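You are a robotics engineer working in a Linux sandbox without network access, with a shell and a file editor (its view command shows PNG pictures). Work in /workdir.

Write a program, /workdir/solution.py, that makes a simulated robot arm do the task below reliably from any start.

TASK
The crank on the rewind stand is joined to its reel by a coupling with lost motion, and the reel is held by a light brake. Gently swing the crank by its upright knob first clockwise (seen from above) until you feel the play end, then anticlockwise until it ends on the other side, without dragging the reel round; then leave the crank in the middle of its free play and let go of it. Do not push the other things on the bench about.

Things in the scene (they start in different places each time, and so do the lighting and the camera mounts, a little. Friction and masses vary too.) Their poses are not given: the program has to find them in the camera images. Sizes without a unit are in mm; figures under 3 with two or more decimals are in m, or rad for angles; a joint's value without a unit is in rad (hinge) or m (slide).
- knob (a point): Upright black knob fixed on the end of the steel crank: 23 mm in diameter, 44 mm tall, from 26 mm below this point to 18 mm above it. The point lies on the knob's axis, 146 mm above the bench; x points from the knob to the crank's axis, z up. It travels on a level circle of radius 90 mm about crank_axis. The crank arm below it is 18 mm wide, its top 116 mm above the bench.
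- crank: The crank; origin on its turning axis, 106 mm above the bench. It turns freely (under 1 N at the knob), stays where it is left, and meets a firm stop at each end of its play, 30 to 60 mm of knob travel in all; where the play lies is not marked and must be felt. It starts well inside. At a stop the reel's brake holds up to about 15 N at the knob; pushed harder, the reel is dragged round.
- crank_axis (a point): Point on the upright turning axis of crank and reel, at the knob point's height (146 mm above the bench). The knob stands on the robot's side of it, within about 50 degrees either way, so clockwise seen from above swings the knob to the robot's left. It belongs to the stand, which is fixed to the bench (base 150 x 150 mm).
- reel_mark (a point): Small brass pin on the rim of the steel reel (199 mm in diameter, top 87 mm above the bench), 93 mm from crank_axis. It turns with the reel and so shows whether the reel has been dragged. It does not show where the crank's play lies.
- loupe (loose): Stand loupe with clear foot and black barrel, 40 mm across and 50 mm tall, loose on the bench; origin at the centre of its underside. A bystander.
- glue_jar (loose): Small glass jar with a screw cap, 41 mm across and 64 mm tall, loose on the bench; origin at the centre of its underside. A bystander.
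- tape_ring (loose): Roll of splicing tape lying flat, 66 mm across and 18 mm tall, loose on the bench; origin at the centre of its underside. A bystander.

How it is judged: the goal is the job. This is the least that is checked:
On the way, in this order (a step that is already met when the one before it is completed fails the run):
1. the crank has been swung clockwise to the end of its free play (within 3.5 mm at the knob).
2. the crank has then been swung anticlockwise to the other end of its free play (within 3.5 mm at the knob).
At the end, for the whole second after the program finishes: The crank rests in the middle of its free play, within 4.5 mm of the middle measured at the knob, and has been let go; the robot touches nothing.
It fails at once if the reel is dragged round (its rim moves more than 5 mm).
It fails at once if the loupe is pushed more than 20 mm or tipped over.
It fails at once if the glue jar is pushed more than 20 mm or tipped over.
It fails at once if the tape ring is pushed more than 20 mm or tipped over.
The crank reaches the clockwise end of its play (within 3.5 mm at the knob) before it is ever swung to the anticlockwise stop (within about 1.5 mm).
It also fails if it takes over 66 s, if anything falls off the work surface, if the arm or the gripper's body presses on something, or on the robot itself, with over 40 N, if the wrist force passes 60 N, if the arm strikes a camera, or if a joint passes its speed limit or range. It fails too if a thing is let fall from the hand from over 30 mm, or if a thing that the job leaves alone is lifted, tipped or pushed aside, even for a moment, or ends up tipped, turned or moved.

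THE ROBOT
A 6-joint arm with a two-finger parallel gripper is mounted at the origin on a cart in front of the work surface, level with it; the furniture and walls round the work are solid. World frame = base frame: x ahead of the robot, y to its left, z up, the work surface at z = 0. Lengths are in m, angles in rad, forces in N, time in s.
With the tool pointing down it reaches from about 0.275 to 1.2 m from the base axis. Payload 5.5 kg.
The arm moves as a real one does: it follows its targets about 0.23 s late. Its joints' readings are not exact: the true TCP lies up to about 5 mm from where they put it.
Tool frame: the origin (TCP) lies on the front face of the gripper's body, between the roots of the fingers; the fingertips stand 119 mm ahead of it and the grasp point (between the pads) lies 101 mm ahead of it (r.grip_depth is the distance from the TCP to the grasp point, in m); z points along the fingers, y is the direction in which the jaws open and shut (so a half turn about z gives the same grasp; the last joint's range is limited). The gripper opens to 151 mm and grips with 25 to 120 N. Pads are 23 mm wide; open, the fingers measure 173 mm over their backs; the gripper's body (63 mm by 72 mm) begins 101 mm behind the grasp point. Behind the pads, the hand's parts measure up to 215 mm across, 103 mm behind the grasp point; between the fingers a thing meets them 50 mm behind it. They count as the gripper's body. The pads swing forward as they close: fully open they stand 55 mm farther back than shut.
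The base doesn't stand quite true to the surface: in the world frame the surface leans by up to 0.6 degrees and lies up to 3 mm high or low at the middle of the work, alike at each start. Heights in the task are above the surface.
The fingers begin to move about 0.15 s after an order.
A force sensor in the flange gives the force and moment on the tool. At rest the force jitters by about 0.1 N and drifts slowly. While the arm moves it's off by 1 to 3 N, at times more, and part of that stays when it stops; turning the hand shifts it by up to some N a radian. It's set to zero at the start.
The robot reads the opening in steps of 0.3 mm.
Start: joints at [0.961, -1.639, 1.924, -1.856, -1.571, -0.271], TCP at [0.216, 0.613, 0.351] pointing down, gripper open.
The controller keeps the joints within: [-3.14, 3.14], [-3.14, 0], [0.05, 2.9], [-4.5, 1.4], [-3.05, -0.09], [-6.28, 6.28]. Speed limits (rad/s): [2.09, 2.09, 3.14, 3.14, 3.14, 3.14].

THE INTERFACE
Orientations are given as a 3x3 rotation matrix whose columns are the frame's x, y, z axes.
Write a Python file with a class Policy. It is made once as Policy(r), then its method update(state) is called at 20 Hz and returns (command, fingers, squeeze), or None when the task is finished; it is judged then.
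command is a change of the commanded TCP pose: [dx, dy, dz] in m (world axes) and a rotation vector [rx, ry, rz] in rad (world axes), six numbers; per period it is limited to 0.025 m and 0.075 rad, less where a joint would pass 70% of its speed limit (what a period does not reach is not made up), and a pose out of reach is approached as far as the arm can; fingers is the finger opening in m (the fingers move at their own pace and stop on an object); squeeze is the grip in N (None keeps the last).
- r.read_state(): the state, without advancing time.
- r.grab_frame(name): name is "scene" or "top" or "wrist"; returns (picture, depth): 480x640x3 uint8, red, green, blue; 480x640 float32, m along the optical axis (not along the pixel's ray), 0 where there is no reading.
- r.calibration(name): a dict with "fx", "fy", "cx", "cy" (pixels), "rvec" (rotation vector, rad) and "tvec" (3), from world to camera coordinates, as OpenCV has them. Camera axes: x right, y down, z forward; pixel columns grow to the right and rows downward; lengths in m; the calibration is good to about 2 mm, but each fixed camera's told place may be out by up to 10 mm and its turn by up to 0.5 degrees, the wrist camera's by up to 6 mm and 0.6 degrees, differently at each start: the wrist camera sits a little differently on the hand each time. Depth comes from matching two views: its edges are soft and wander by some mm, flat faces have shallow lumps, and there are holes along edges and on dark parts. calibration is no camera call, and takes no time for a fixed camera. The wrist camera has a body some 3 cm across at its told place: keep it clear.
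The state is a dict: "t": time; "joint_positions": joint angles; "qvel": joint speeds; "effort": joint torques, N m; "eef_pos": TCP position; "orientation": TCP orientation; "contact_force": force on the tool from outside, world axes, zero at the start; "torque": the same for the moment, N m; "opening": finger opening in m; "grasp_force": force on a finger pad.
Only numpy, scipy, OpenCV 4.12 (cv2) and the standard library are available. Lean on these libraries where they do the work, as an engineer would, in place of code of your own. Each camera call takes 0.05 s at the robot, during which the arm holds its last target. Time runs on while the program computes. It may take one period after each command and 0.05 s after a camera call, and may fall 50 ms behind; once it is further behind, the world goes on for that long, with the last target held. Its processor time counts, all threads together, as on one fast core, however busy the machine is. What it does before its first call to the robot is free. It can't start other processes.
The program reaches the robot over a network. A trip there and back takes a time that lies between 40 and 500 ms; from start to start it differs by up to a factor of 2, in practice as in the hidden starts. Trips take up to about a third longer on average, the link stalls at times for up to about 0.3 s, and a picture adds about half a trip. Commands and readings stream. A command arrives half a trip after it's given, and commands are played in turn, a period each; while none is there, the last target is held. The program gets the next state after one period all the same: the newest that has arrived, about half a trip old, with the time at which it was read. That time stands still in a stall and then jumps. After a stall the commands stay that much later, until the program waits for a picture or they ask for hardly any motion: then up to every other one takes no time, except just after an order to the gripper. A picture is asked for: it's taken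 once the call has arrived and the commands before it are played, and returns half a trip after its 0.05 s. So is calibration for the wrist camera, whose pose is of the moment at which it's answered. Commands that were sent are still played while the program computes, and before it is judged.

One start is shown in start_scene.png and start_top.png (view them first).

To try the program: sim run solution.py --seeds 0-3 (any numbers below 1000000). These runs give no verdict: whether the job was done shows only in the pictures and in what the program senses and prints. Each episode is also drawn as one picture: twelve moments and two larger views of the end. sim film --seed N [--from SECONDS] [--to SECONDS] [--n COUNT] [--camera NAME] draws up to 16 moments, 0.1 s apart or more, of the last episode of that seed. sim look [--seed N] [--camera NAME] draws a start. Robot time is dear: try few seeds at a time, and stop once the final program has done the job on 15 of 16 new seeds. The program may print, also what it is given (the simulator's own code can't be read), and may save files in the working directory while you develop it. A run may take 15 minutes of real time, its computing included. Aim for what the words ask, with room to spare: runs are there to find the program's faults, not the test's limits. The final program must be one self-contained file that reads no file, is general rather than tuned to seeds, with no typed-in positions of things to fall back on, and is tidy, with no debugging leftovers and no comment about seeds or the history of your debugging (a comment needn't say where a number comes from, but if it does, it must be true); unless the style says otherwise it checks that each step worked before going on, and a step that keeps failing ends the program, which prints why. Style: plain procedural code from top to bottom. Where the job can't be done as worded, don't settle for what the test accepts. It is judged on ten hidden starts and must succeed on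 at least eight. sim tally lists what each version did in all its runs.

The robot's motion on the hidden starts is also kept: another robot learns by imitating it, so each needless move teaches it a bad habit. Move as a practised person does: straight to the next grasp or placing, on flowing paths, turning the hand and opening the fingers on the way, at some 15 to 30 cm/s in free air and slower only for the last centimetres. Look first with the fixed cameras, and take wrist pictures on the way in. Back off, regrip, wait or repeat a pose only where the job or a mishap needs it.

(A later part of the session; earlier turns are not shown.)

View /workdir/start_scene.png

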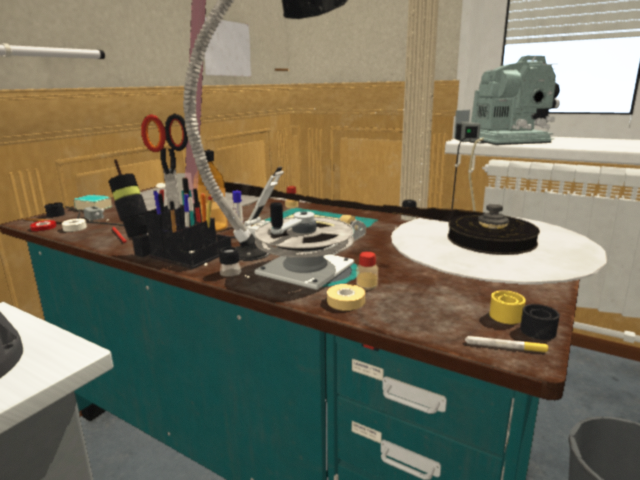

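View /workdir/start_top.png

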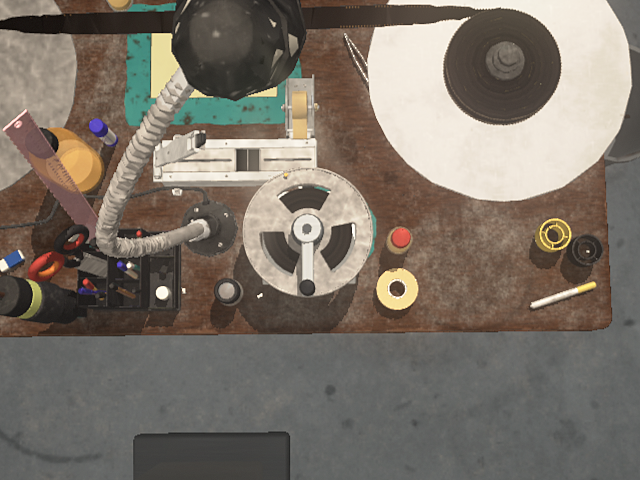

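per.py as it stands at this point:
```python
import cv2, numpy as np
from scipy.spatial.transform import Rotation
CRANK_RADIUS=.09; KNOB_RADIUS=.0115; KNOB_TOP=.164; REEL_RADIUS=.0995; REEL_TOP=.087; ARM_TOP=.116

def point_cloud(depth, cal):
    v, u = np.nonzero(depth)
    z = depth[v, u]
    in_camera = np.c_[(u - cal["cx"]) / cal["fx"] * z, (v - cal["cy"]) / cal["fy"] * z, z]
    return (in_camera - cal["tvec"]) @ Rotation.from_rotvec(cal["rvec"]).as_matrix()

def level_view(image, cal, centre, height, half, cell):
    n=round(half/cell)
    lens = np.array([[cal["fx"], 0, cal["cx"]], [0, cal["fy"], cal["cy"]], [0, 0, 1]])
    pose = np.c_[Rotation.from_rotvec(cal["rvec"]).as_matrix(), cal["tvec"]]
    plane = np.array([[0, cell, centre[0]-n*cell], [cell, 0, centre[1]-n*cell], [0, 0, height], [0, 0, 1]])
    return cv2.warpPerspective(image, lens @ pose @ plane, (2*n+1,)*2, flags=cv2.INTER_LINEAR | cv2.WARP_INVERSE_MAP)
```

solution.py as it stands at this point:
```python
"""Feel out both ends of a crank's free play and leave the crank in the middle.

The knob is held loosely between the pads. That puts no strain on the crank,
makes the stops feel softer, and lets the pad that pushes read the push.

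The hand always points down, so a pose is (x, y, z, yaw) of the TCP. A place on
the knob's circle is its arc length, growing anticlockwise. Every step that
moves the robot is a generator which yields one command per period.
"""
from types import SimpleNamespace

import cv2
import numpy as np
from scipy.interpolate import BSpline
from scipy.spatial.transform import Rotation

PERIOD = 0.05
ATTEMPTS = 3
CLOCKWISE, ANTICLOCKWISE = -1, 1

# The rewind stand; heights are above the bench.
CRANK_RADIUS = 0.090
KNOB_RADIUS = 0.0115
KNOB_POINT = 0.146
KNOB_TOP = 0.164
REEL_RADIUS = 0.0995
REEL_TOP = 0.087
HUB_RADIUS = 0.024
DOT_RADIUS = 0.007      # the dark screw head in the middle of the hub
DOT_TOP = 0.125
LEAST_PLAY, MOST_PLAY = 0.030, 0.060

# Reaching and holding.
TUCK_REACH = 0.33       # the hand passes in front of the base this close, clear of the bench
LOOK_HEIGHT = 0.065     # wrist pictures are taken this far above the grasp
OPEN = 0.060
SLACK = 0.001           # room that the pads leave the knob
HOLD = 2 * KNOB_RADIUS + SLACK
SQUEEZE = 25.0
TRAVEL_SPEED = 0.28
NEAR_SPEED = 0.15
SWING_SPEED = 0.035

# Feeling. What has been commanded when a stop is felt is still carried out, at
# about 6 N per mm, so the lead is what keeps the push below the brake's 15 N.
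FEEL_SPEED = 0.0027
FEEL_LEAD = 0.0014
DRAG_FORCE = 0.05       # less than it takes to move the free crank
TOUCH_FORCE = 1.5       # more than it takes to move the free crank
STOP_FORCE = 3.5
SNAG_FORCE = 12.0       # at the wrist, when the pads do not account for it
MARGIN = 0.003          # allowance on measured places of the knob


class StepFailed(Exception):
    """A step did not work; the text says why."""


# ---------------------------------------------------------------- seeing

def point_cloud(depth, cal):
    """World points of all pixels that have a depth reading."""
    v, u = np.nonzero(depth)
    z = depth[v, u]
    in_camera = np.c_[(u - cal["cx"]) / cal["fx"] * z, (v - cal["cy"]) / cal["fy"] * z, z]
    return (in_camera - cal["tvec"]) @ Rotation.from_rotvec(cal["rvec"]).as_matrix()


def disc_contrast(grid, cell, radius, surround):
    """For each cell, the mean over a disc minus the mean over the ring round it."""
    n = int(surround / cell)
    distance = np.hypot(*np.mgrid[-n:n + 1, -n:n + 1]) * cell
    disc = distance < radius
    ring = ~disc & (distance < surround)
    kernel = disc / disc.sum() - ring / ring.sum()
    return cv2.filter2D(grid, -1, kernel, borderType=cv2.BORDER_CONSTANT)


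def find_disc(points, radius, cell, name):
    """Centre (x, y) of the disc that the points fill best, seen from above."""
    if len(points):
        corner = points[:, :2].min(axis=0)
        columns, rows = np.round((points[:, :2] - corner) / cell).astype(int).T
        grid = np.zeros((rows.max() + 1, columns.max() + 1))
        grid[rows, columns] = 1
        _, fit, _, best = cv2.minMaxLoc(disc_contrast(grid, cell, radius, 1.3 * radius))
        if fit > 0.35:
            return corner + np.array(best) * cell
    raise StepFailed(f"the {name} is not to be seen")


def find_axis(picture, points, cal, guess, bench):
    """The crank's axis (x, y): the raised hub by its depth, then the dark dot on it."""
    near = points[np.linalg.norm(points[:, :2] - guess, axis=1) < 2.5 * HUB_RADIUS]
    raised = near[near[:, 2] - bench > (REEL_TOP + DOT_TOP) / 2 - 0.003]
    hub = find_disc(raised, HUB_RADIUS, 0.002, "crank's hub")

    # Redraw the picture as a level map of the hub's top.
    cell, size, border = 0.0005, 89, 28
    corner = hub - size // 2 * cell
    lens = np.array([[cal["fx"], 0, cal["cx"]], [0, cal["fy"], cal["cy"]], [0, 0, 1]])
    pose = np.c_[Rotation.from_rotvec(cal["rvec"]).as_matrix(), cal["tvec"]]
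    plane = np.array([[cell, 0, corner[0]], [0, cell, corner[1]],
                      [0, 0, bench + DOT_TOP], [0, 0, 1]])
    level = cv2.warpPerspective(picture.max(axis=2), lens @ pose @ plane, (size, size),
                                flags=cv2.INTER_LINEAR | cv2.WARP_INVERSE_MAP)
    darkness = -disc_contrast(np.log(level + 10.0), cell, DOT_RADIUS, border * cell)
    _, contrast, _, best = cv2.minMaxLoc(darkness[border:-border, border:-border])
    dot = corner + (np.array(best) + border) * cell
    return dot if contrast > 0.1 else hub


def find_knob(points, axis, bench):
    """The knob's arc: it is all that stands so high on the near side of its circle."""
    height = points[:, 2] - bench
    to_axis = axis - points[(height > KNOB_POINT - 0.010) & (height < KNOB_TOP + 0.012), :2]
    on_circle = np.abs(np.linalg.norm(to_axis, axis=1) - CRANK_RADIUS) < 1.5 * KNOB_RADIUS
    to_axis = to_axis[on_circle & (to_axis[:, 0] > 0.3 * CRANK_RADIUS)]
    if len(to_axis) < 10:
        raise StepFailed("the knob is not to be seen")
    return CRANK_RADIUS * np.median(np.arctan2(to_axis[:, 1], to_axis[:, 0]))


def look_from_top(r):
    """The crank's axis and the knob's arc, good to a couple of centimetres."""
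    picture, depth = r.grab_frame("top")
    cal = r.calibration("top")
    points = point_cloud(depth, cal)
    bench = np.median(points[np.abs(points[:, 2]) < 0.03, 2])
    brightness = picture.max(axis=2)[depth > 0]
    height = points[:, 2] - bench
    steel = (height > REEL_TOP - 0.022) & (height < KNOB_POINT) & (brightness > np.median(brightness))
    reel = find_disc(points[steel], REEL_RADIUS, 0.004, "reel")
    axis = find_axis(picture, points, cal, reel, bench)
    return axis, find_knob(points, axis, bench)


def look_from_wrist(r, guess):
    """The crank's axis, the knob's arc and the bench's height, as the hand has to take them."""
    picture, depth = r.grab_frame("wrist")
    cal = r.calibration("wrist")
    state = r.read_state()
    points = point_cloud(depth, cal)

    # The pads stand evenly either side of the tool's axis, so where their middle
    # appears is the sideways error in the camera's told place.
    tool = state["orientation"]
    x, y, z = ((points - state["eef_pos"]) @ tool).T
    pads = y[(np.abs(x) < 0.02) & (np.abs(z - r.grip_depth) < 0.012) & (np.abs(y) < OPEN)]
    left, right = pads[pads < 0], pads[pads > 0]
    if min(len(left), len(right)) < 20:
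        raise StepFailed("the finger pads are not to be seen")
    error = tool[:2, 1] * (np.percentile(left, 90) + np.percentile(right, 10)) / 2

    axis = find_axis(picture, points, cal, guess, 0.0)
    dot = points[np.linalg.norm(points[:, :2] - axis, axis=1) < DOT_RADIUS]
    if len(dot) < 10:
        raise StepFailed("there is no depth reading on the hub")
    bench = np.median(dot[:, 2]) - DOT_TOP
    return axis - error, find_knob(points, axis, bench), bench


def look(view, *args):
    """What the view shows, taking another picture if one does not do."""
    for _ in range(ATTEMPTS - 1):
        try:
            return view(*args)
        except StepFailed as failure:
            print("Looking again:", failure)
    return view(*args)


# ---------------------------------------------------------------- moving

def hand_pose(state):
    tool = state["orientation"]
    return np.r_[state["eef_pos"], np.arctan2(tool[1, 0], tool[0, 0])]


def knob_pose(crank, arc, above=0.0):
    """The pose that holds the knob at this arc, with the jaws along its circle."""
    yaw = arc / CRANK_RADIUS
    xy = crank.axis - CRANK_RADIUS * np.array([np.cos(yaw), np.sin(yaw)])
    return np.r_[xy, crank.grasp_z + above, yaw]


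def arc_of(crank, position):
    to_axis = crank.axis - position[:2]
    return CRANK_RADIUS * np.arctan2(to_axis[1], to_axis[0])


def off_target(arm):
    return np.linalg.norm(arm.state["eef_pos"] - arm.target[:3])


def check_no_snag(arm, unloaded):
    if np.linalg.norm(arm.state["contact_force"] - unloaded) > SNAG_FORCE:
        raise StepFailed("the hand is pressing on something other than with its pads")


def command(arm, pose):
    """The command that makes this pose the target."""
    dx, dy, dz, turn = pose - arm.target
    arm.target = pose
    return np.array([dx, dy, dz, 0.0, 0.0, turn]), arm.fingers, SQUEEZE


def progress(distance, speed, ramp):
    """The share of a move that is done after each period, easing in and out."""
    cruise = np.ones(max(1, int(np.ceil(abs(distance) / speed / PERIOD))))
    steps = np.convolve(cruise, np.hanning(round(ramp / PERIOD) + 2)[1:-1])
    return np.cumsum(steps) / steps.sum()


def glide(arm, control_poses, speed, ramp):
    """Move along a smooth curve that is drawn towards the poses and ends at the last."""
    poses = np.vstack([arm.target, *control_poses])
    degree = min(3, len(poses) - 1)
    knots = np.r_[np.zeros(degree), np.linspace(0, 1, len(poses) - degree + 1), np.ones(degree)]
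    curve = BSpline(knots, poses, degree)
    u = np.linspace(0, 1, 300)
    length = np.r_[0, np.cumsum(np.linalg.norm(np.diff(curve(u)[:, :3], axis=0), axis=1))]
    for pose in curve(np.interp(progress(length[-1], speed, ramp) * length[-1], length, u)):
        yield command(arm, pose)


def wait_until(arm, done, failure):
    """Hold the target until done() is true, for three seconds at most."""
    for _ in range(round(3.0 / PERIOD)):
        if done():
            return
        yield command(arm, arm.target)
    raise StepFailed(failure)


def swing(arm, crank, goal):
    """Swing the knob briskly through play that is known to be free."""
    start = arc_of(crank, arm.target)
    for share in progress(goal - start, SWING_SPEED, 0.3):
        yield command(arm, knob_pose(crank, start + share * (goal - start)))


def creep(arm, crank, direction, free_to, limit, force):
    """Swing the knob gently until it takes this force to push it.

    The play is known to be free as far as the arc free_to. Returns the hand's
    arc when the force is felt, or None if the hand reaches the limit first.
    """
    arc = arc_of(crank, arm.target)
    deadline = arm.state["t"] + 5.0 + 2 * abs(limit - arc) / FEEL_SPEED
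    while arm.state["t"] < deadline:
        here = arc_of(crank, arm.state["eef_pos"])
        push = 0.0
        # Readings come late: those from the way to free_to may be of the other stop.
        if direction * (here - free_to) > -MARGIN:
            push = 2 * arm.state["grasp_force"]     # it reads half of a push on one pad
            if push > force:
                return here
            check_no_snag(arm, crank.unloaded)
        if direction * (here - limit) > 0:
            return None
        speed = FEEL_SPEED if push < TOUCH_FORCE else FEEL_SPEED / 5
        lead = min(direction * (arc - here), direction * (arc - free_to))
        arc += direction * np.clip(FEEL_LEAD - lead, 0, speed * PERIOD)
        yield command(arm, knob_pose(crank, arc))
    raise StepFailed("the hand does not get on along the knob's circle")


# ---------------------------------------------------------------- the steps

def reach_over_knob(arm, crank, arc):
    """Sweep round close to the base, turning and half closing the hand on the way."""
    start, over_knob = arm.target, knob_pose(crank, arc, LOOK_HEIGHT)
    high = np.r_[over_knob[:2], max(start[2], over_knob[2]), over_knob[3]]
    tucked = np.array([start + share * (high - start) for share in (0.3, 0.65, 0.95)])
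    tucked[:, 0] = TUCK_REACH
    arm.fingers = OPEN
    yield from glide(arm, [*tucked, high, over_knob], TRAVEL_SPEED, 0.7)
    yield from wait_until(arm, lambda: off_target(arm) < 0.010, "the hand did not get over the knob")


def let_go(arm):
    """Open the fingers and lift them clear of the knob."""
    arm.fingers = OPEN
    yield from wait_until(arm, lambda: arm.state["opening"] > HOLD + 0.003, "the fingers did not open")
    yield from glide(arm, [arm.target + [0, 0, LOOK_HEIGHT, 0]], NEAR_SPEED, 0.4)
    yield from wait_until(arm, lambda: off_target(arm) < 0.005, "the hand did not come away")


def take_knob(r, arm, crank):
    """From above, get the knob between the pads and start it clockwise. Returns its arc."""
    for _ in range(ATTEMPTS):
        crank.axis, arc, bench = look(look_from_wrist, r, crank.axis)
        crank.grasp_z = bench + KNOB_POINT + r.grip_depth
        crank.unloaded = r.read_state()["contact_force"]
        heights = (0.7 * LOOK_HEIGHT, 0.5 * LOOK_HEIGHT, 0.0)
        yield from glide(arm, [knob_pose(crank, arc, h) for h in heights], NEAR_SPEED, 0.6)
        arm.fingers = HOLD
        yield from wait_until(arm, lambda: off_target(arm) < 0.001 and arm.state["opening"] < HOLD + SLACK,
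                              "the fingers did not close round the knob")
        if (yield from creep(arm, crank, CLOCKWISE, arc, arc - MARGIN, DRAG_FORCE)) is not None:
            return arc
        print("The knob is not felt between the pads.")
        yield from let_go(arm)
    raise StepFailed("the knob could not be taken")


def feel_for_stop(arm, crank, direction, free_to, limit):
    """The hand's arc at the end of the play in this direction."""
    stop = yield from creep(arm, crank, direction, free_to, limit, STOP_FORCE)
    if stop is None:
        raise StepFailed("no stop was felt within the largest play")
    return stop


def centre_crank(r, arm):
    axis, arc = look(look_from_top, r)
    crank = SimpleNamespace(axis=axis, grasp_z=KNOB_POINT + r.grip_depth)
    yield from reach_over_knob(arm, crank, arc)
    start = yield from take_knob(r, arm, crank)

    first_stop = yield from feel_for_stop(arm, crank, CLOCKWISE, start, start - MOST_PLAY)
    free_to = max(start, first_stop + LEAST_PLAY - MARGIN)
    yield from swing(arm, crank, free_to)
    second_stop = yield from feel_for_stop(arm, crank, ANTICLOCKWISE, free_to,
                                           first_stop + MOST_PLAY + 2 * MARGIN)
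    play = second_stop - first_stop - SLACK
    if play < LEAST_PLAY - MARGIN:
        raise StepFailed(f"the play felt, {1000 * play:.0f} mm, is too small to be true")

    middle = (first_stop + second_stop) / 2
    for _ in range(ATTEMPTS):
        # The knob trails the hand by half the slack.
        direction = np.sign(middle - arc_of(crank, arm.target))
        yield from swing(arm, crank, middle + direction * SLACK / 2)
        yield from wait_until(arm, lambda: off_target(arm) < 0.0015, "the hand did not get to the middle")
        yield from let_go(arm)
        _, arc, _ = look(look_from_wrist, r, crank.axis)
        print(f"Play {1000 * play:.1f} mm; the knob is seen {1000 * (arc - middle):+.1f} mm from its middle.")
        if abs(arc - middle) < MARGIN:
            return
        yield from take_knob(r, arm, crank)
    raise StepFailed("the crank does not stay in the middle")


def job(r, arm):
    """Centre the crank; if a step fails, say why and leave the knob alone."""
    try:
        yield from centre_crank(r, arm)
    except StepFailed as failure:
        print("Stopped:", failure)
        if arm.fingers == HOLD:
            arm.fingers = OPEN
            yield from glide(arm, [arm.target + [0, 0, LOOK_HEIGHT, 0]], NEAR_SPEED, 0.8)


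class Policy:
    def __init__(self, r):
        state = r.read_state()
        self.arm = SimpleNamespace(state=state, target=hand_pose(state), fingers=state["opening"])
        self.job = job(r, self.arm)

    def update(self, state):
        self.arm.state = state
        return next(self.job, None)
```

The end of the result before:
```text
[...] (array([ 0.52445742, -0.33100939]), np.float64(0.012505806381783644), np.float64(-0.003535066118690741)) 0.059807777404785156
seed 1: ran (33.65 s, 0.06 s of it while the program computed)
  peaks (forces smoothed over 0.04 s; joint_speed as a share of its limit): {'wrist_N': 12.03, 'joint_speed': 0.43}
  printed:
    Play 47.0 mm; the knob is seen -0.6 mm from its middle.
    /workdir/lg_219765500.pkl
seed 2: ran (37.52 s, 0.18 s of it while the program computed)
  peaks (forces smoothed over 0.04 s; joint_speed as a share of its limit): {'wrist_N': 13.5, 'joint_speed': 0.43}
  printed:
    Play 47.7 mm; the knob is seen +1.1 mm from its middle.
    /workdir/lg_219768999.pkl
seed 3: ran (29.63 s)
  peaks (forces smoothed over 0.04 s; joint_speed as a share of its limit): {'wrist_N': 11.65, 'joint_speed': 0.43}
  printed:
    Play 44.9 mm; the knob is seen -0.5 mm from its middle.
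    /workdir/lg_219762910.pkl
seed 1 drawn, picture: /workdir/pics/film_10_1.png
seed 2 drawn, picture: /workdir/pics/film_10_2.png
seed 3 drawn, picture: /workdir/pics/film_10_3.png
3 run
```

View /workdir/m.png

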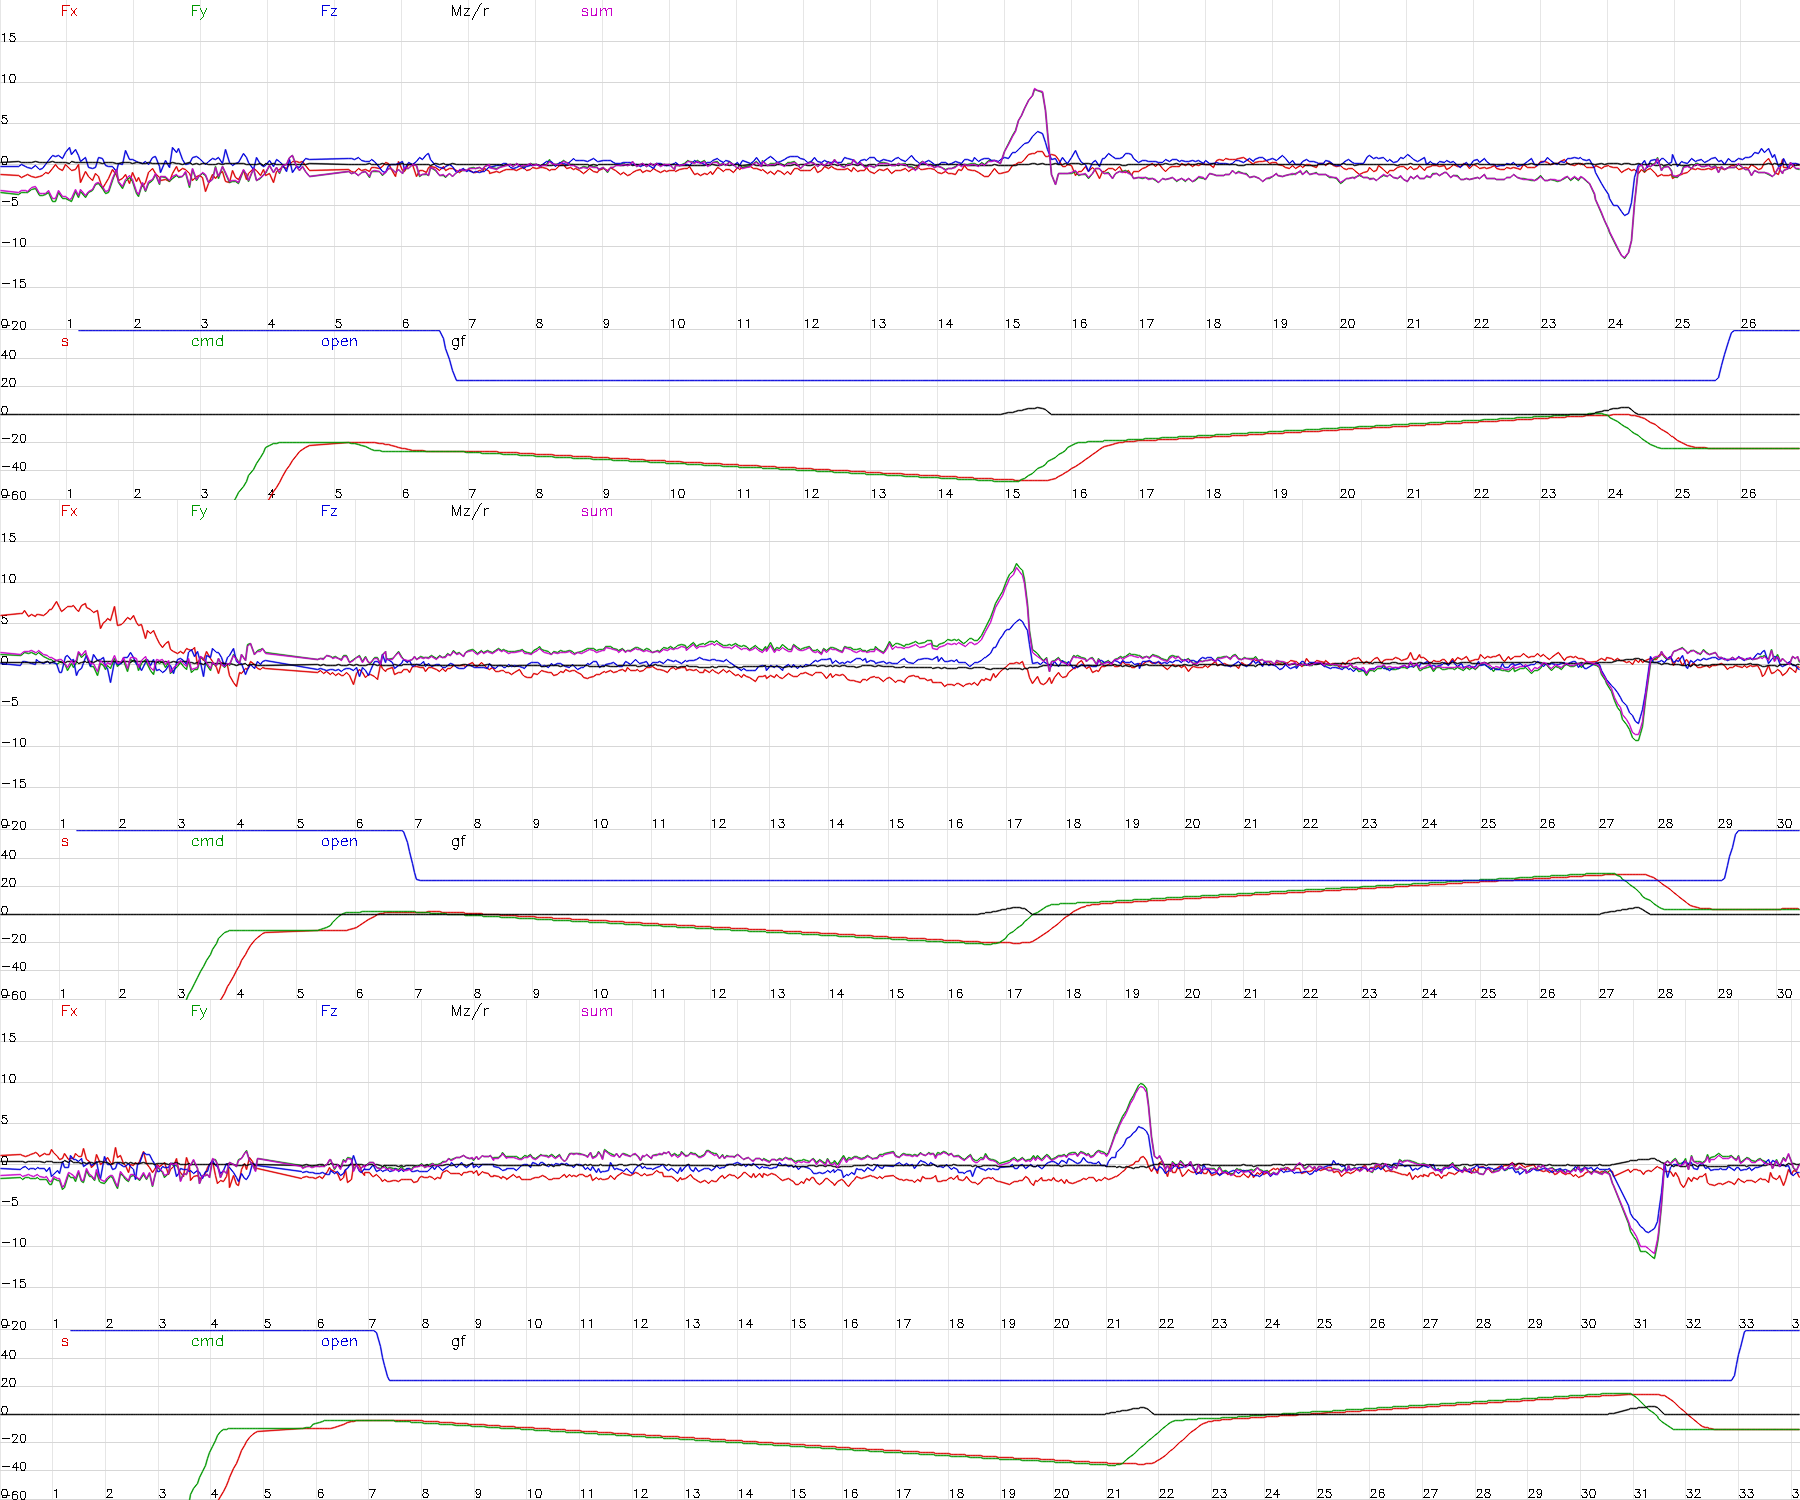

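```bash
cd /workdir; cat > chk.py <<'E'
import pickle,sys,cv2,numpy as np
from per import level_view
from solution import *
rows=[]
for f in sys.argv[1:]:
    D=pickle.load(open(f,'rb')); L=D['log']; V=D['vars']
    prof=[]
    for (im,z),c in ((D['wrist'],D['wrist_c']),(D['end'][:2],D['end'][2])):
        P=point_cloud(z,c); a=find_axis(im,P,c,V['crank'].axis,0)
        v=level_view(im.max(2),c,a,.083,.1,.0005).astype('f4')
        pol=cv2.warpPolar(v,(200,3600),(200,200),200,cv2.INTER_LINEAR)[:,80:120].mean(1)
        prof.append(np.gradient(cv2.GaussianBlur(pol[:,None],(1,31),0)[:,0]))
    m=np.abs(np.arange(3600)-2700)>450
    sh=np.arange(-60,61); cc=[(prof[0]*np.roll(prof[1],s)*m).sum() for s in sh]
    print(f,'reel rim shift mm %.2f'%(np.radians(sh[np.argmax(cc)]/10)*99.5),'peak push %.1f'%(2*max(l[0]['grasp_force'] for l in L)),'free drag %.2f'%(2*np.median([l[0]['grasp_force'] for l in L if l[0]['opening']<.025])),'cw %.1f acw %.1f'%((V['first_stop']-V['start'])*1e3,(V['second_stop']-V['start'])*1e3))
    a,b=D['top'][0],D['end_top'][0]
    rows.append(np.hstack([cv2.resize(x[130:350,170:480,::-1],None,fx=1.6,fy=1.6) for x in (a,b,cv2.absdiff(a,b))]+[cv2.resize(D['end'][0][...,::-1],(469,352))]))
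cv2.imwrite('m.png',np.vstack(rows))
E
python3 chk.py $(ls lg_*.pkl|tail -3); sim film --seed 3 --from 1 --to 7.5 --n 16 --camera top
```

View /workdir/m.png

```text
lg_219762910.pkl reel rim shift mm -0.35 peak push 9.9 free drag 0.43 cw -20.4 acw 25.5
lg_219765500.pkl reel rim shift mm 0.00 peak push 9.6 free drag 0.36 cw -21.6 acw 26.4
lg_219768999.pkl reel rim shift mm 0.00 peak push 11.0 free drag 0.47 cw -30.5 acw 18.3
picture: /workdir/pics/part_0_3.png
```

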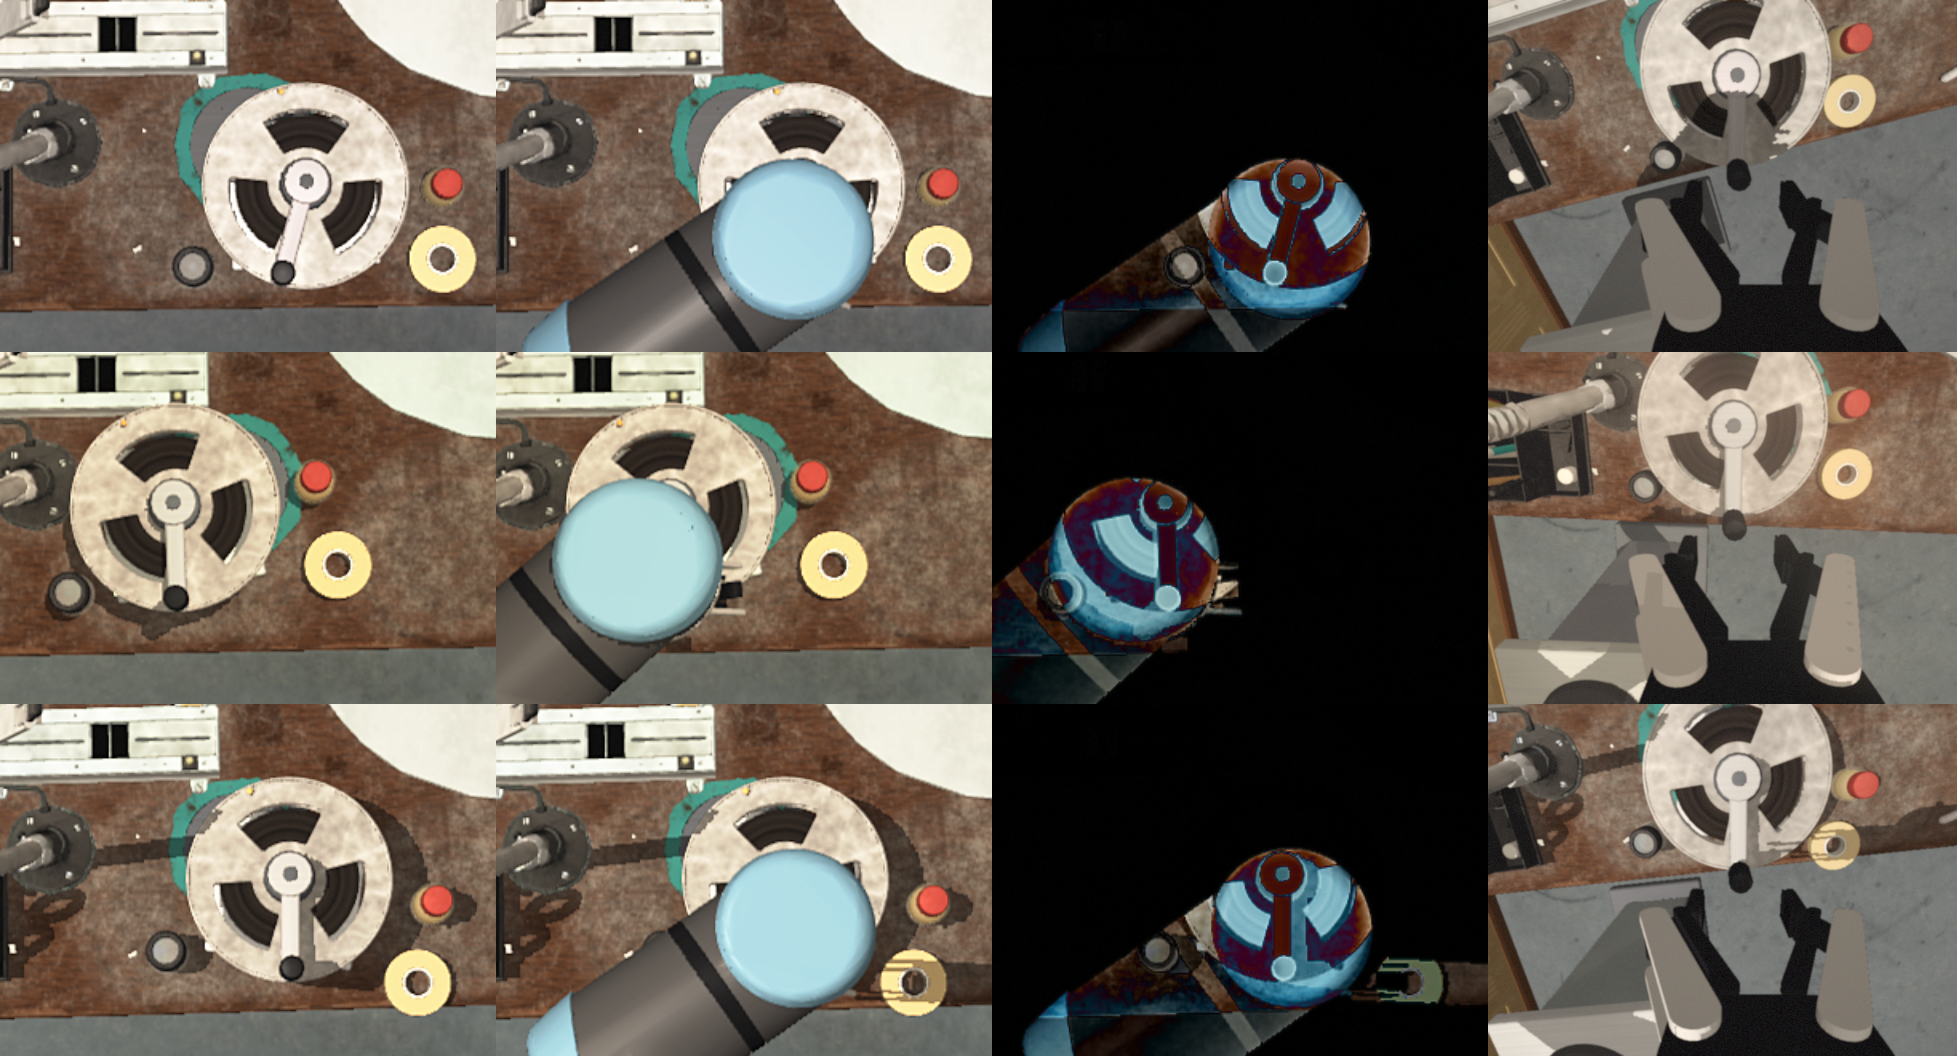

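View /workdir/pics/part_0_3.png

```bash
cd /workdir; cat > clr.py <<'E'
import pickle,glob,sys,numpy as np
from solution import *
from scipy.spatial import cKDTree
for f in sys.argv[1:]:
    D=pickle.load(open(f,'rb')); L=D['log']; ax=D['vars']['crank'].axis
    P=point_cloud(D['top'][1],D['top_c']); P=P[(P[:,2]>.1)&(np.linalg.norm(P[:,:2]-ax,axis=1)>.12)]
    T=cKDTree(P); out={}
    for n,pts in dict(cam=[[.086,-.015,-.105]],tips=[[0,s*.045,.115] for s in(-1,1)],knuckle=[[0,s*.075,z] for s in(-1,1) for z in (0,.05)],wrist=[[0,0,z] for z in(-.1,-.2,-.3,-.4)]).items():
        out[n]=round(min(T.query(l[0]['eef_pos']+np.array(pts)@l[0]['orientation'].T)[0].min() for l in L),3)
    print(out)
E
python3 clr.py $(ls lg_*.pkl|tail -3)
cat solution.py > fault.py; cat >> fault.py <<'E'

_l=look_from_wrist; _n=[0]
def look_from_wrist(r,g):
    a,arc,b=_l(r,g); _n[0]+=1
    if _n[0]==1: a=a-0.032*np.array([np.cos(arc/.09),np.sin(arc/.09)])
    if _n[0]==3: arc+=0.004
    return a,arc,b
E
sim run fault.py --seeds 4
```

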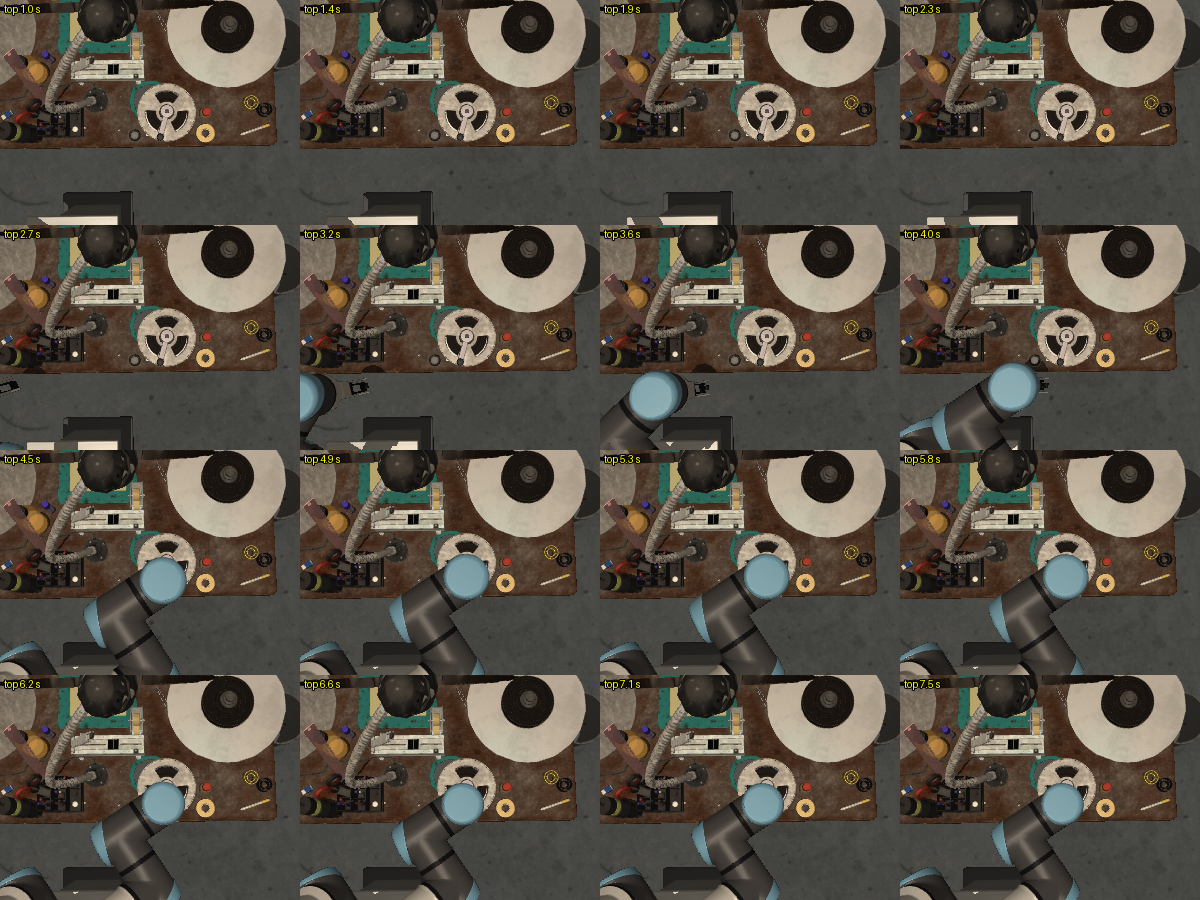

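```text
{'cam': np.float64(0.081), 'tips': np.float64(0.085), 'knuckle': np.float64(0.095), 'wrist': np.float64(0.162)}
{'cam': np.float64(0.076), 'tips': np.float64(0.084), 'knuckle': np.float64(0.081), 'wrist': np.float64(0.154)}
{'cam': np.float64(0.094), 'tips': np.float64(0.094), 'knuckle': np.float64(0.098), 'wrist': np.float64(0.169)}
seed 4: ran (36.62 s, 0.05 s of it while the program computed)
  peaks (forces smoothed over 0.04 s; joint_speed as a share of its limit): {'wrist_N': 12.07, 'joint_speed': 0.43}
  printed:
    The knob is not felt between the pads.
    Play 46.1 mm; the knob is seen +2.7 mm from its middle.
seed 4 drawn, picture: /workdir/pics/film_11_4.png
1 run
```

```bash
cd /workdir; python3 - <<'E'
s=open('solution.py').read()
def rep(a,b):
    global s
    assert s.count(a)==1,a
    s=s.replace(a,b)
rep('''def check_no_snag(arm, unloaded):
    if np.linalg.norm(arm.state["contact_force"] - unloaded) > SNAG_FORCE:
        raise StepFailed("the hand is pressing on something other than with its pads")


''','')
rep('''            check_no_snag(arm, crank.unloaded)
''','''            load = np.linalg.norm(arm.state["contact_force"] - arm.unloaded)
            if push < TOUCH_FORCE and load > SNAG_FORCE:
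                raise StepFailed("the hand presses on something that its pads do not feel")
''')
rep('crank.unloaded = r','arm.unloaded = r')
rep('# the dark screw head in the middle of the hub','# the dark dot in the middle of the hub')
rep('''    steel = (height > REEL_TOP - 0.022) & (height < KNOB_POINT) & (brightness > np.median(brightness))
    reel = find_disc(points[steel], REEL_RADIUS, 0.004, "reel")''','''    reel_high = (height > REEL_TOP - 0.022) & (height < KNOB_POINT)
    steel = points[reel_high & (brightness > np.median(brightness))]
    reel = find_disc(steel, REEL_RADIUS, 0.004, "reel")''')
rep('''< 0.010, "the hand did not get over the knob")''','''< 0.010,
                          "the hand did not get over the knob")''')
rep('''HOLD + 0.003, "the fingers did not open")''','''HOLD + MARGIN,
                          "the fingers did not open")''')
rep('''wait_until(arm, lambda: off_target(arm) < 0.001 and arm.state["opening"] < HOLD + SLACK,
                              "the fingers did not close round the knob")
        if (yield from creep(arm, crank, CLOCKWISE, arc, arc - MARGIN, DRAG_FORCE)) is not None:''','''wait_until(arm, lambda: off_target(arm) < 0.001,
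                              "the hand did not get down to the knob")
        yield from wait_until(arm, lambda: arm.state["opening"] < HOLD + SLACK,
                              "the fingers did not close round the knob")
        felt_at = yield from creep(arm, crank, CLOCKWISE, arc, arc - MARGIN, DRAG_FORCE)
        if felt_at is not None:''')
rep('''< 0.0015, "the hand did not get to the middle")''','''< 0.0015,
                              "the hand did not get to the middle")''')
rep('''        print(f"Play {1000 * play:.1f} mm; the knob is seen {1000 * (arc - middle):+.1f} mm from its middle.")
        if abs(arc - middle) < MARGIN:''','''        miss = arc - middle
        print(f"Play {1000 * play:.1f} mm; the knob is seen {1000 * miss:+.1f} mm from its middle.")
        if abs(miss) < MARGIN:''')
open('solution.py','w').write(s)
E
awk 'length>100' solution.py
cat solution.py > fault.py; cat >> fault.py <<'E'

_l=look_from_wrist; _n=[0]
def look_from_wrist(r,g):
    a,arc,b=_l(r,g); _n[0]+=1
    if _n[0]==2: arc+=0.007
    return a,arc,b
E
sim run fault.py --seeds 5; sim run solution.py --seeds 100-105
```

```text
seed 5: ran (36.49 s, 0.27 s of it while the program computed)
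  peaks (forces smoothed over 0.04 s; joint_speed as a share of its limit): {'wrist_N': 11.45, 'joint_speed': 0.43}
  printed:
    Play 43.5 mm; the knob is seen +8.1 mm from its middle.
    Play 43.5 mm; the knob is seen +0.2 mm from its middle.
seed 5 drawn, picture: /workdir/pics/film_12_5.png
1 run
seed 100: ran (33.64 s, 0.06 s of it while the program computed)
  peaks (forces smoothed over 0.04 s; joint_speed as a share of its limit): {'wrist_N': 12.87, 'joint_speed': 0.43}
  printed:
    Play 47.2 mm; the knob is seen +0.9 mm from its middle.
seed 101: ran (35.18 s, 0.17 s of it while the program computed)
  peaks (forces smoothed over 0.04 s; joint_speed as a share of its limit): {'wrist_N': 11.53, 'joint_speed': 0.43}
  printed:
    Play 46.6 mm; the knob is seen +1.1 mm from its middle.
seed 102: ran (31.02 s, 0.06 s of it while the program computed)
  peaks (forces smoothed over 0.04 s; joint_speed as a share of its limit): {'wrist_N': 13.31, 'joint_speed': 0.43}
  printed:
    Play 44.2 mm; the knob is seen +0.9 mm from its middle.
seed 103: ran (28.09 s, 0.05 s of it while the program computed)
  peaks (forces smoothed over 0.04 s; joint_speed as a share of its limit): {'wrist_N': 13.83, 'joint_speed': 0.43}
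  printed:
    Play 46.9 mm; the knob is seen -0.5 mm from its middle.
seed 104: ran (33.08 s, 0.17 s of it while the program computed)
  peaks (forces smoothed over 0.04 s; joint_speed as a share of its limit): {'wrist_N': 11.76, 'joint_speed': 0.43}
  printed:
    Play 46.8 mm; the knob is seen +0.2 mm from its middle.
seed 105: ran (27.38 s, 0.17 s of it while the program computed)
  peaks (forces smoothed over 0.04 s; joint_speed as a share of its limit): {'wrist_N': 11.93, 'joint_speed': 0.43}
  printed:
    Play 44.4 mm; the knob is seen +0.0 mm from its middle.
seed 100 drawn, picture: /workdir/pics/film_18_100.png
seed 101 drawn, picture: /workdir/pics/film_18_101.png
seed 102 drawn, picture: /workdir/pics/film_18_102.png
seed 103 drawn, picture: /workdir/pics/film_18_103.png
seed 104 drawn, picture: /workdir/pics/film_18_104.png
seed 105 drawn, picture: /workdir/pics/film_18_105.png
6 run
```

```bash
cd /workdir; sim run solution.py --seeds 106-115 | grep -v drawn
python3 - <<'E'
import cv2,glob,numpy as np,subprocess
rows=[]
for s in range(100,116):
    f=cv2.imread(glob.glob('pics/film_*_%d.png'%s)[0]); end=f[675:,600:]
    p=subprocess.run(['sim','look','--seed',str(s),'--camera','top'],capture_output=True,text=True).stdout.split()[-1]
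    st=cv2.resize(cv2.imread(p),end.shape[1::-1],interpolation=cv2.INTER_AREA)
    c=lambda a:a[130:330,150:450]
    rows.append(np.hstack([c(st),c(end),cv2.resize(f[675:,:600],(267,200))]))
cv2.imwrite('m.png',np.hstack([np.vstack(rows[:8]),np.vstack(rows[8:])]))
E
```

View /workdir/m.png

```text
seed 106: ran (26.7 s, 0.19 s of it while the program computed)
  peaks (forces smoothed over 0.04 s; joint_speed as a share of its limit): {'wrist_N': 13.35, 'joint_speed': 0.43}
  printed:
    Play 44.7 mm; the knob is seen -0.2 mm from its middle.
seed 107: ran (24.95 s, 0.21 s of it while the program computed)
  peaks (forces smoothed over 0.04 s; joint_speed as a share of its limit): {'wrist_N': 12.24, 'joint_speed': 0.43}
  printed:
    Play 44.9 mm; the knob is seen +0.8 mm from its middle.
seed 108: ran (26.84 s, 0.19 s of it while the program computed)
  peaks (forces smoothed over 0.04 s; joint_speed as a share of its limit): {'wrist_N': 10.99, 'joint_speed': 0.43}
  printed:
    Play 47.1 mm; the knob is seen +0.0 mm from its middle.
seed 109: ran (27.8 s, 0.05 s of it while the program computed)
  peaks (forces smoothed over 0.04 s; joint_speed as a share of its limit): {'wrist_N': 12.54, 'joint_speed': 0.43}
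  printed:
    Play 44.3 mm; the knob is seen +1.5 mm from its middle.
seed 110: ran (34.5 s)
  peaks (forces smoothed over 0.04 s; joint_speed as a share of its limit): {'wrist_N': 12.18, 'joint_speed': 0.43}
  printed:
    Play 46.7 mm; the knob is seen -0.1 mm from its middle.
seed 111: ran (26.13 s, 0.05 s of it while the program computed)
  peaks (forces smoothed over 0.04 s; joint_speed as a share of its limit): {'wrist_N': 14.1, 'joint_speed': 0.43}
  printed:
    Play 45.4 mm; the knob is seen +0.4 mm from its middle.
seed 112: ran (33.17 s, 0.05 s of it while the program computed)
  peaks (forces smoothed over 0.04 s; joint_speed as a share of its limit): {'wrist_N': 10.22, 'joint_speed': 0.43}
  printed:
    Play 44.6 mm; the knob is seen -0.7 mm from its middle.
seed 113: ran (30.17 s, 0.18 s of it while the program computed)
  peaks (forces smoothed over 0.04 s; joint_speed as a share of its limit): {'wrist_N': 11.66, 'joint_speed': 0.41}
  printed:
    Play 42.5 mm; the knob is seen +0.0 mm from its middle.
seed 114: ran (31.78 s, 0.16 s of it while the program computed)
  peaks (forces smoothed over 0.04 s; joint_speed as a share of its limit): {'wrist_N': 13.97, 'joint_speed': 0.43}
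  printed:
    Play 46.2 mm; the knob is seen +0.4 mm from its middle.
seed 115: ran (28.24 s, 0.18 s of it while the program computed)
  peaks (forces smoothed over 0.04 s; joint_speed as a share of its limit): {'wrist_N': 12.93, 'joint_speed': 0.43}
  printed:
    Play 43.9 mm; the knob is seen +0.6 mm from its middle.
10 run
```

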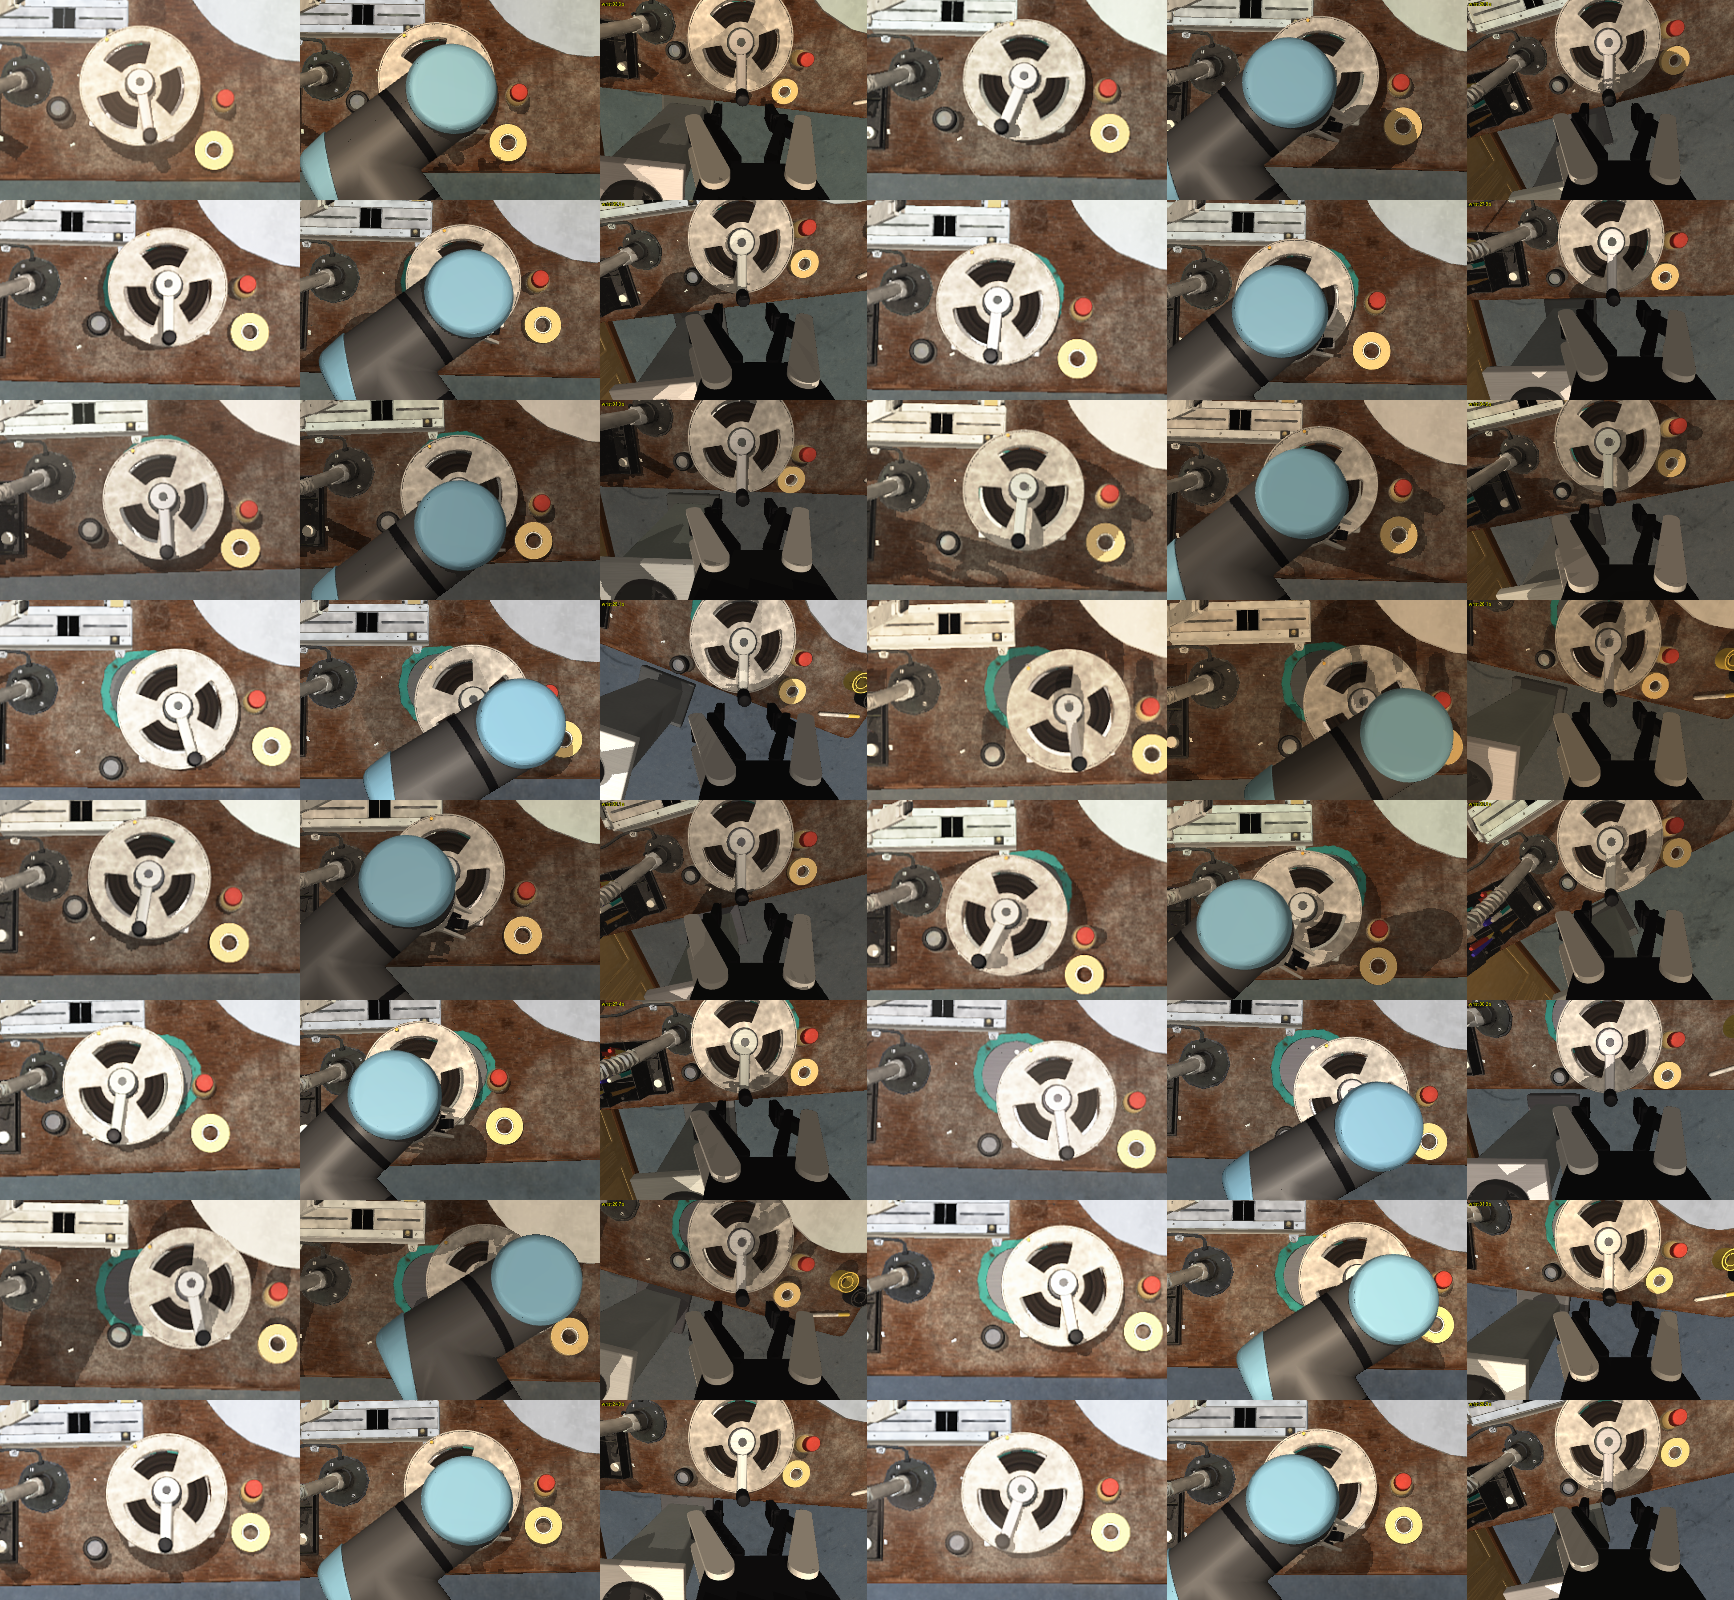

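```bash
cd /workdir; sim tally; rm -rf cap*.p* ex.py ex_*.pkl lg_*.pkl v*.py t1.py t2.py hm.py per.py pl.py chk.py clr.py dev.py fault.py logger.txt m.png m2.png __pycache__; ls; wc -l solution.py
```

```text
version 1, cap.py: 4 runs, on seeds 0-3; peak wrist force 0 N, highest fall 0 mm, largest shift of a thing to be left alone 0 mm
version 2, ex.py: 2 runs, on seeds 0-1; peak wrist force 36 N, highest fall 0 mm, largest shift of a thing to be left alone 0 mm
version 3, dev.py: 1 runs, on seeds 1; peak wrist force 11 N, highest fall 0 mm, largest shift of a thing to be left alone 0 mm
version 4, dev.py: 3 runs, on seeds 1-3; peak wrist force 14 N, highest fall 0 mm, largest shift of a thing to be left alone 0 mm
version 5, fault.py: 1 runs, on seeds 4; peak wrist force 12 N, highest fall 0 mm, largest shift of a thing to be left alone 0 mm
version 6, fault.py: 1 runs, on seeds 5; peak wrist force 11 N, highest fall 0 mm, largest shift of a thing to be left alone 0 mm
version 7, solution.py as it stands: 16 runs, on seeds 100-115; peak wrist force 14 N, highest fall 0 mm, largest shift of a thing to be left alone 0 mm
pics
solution.py
start_scene.png
start_top.png
370 solution.py
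```

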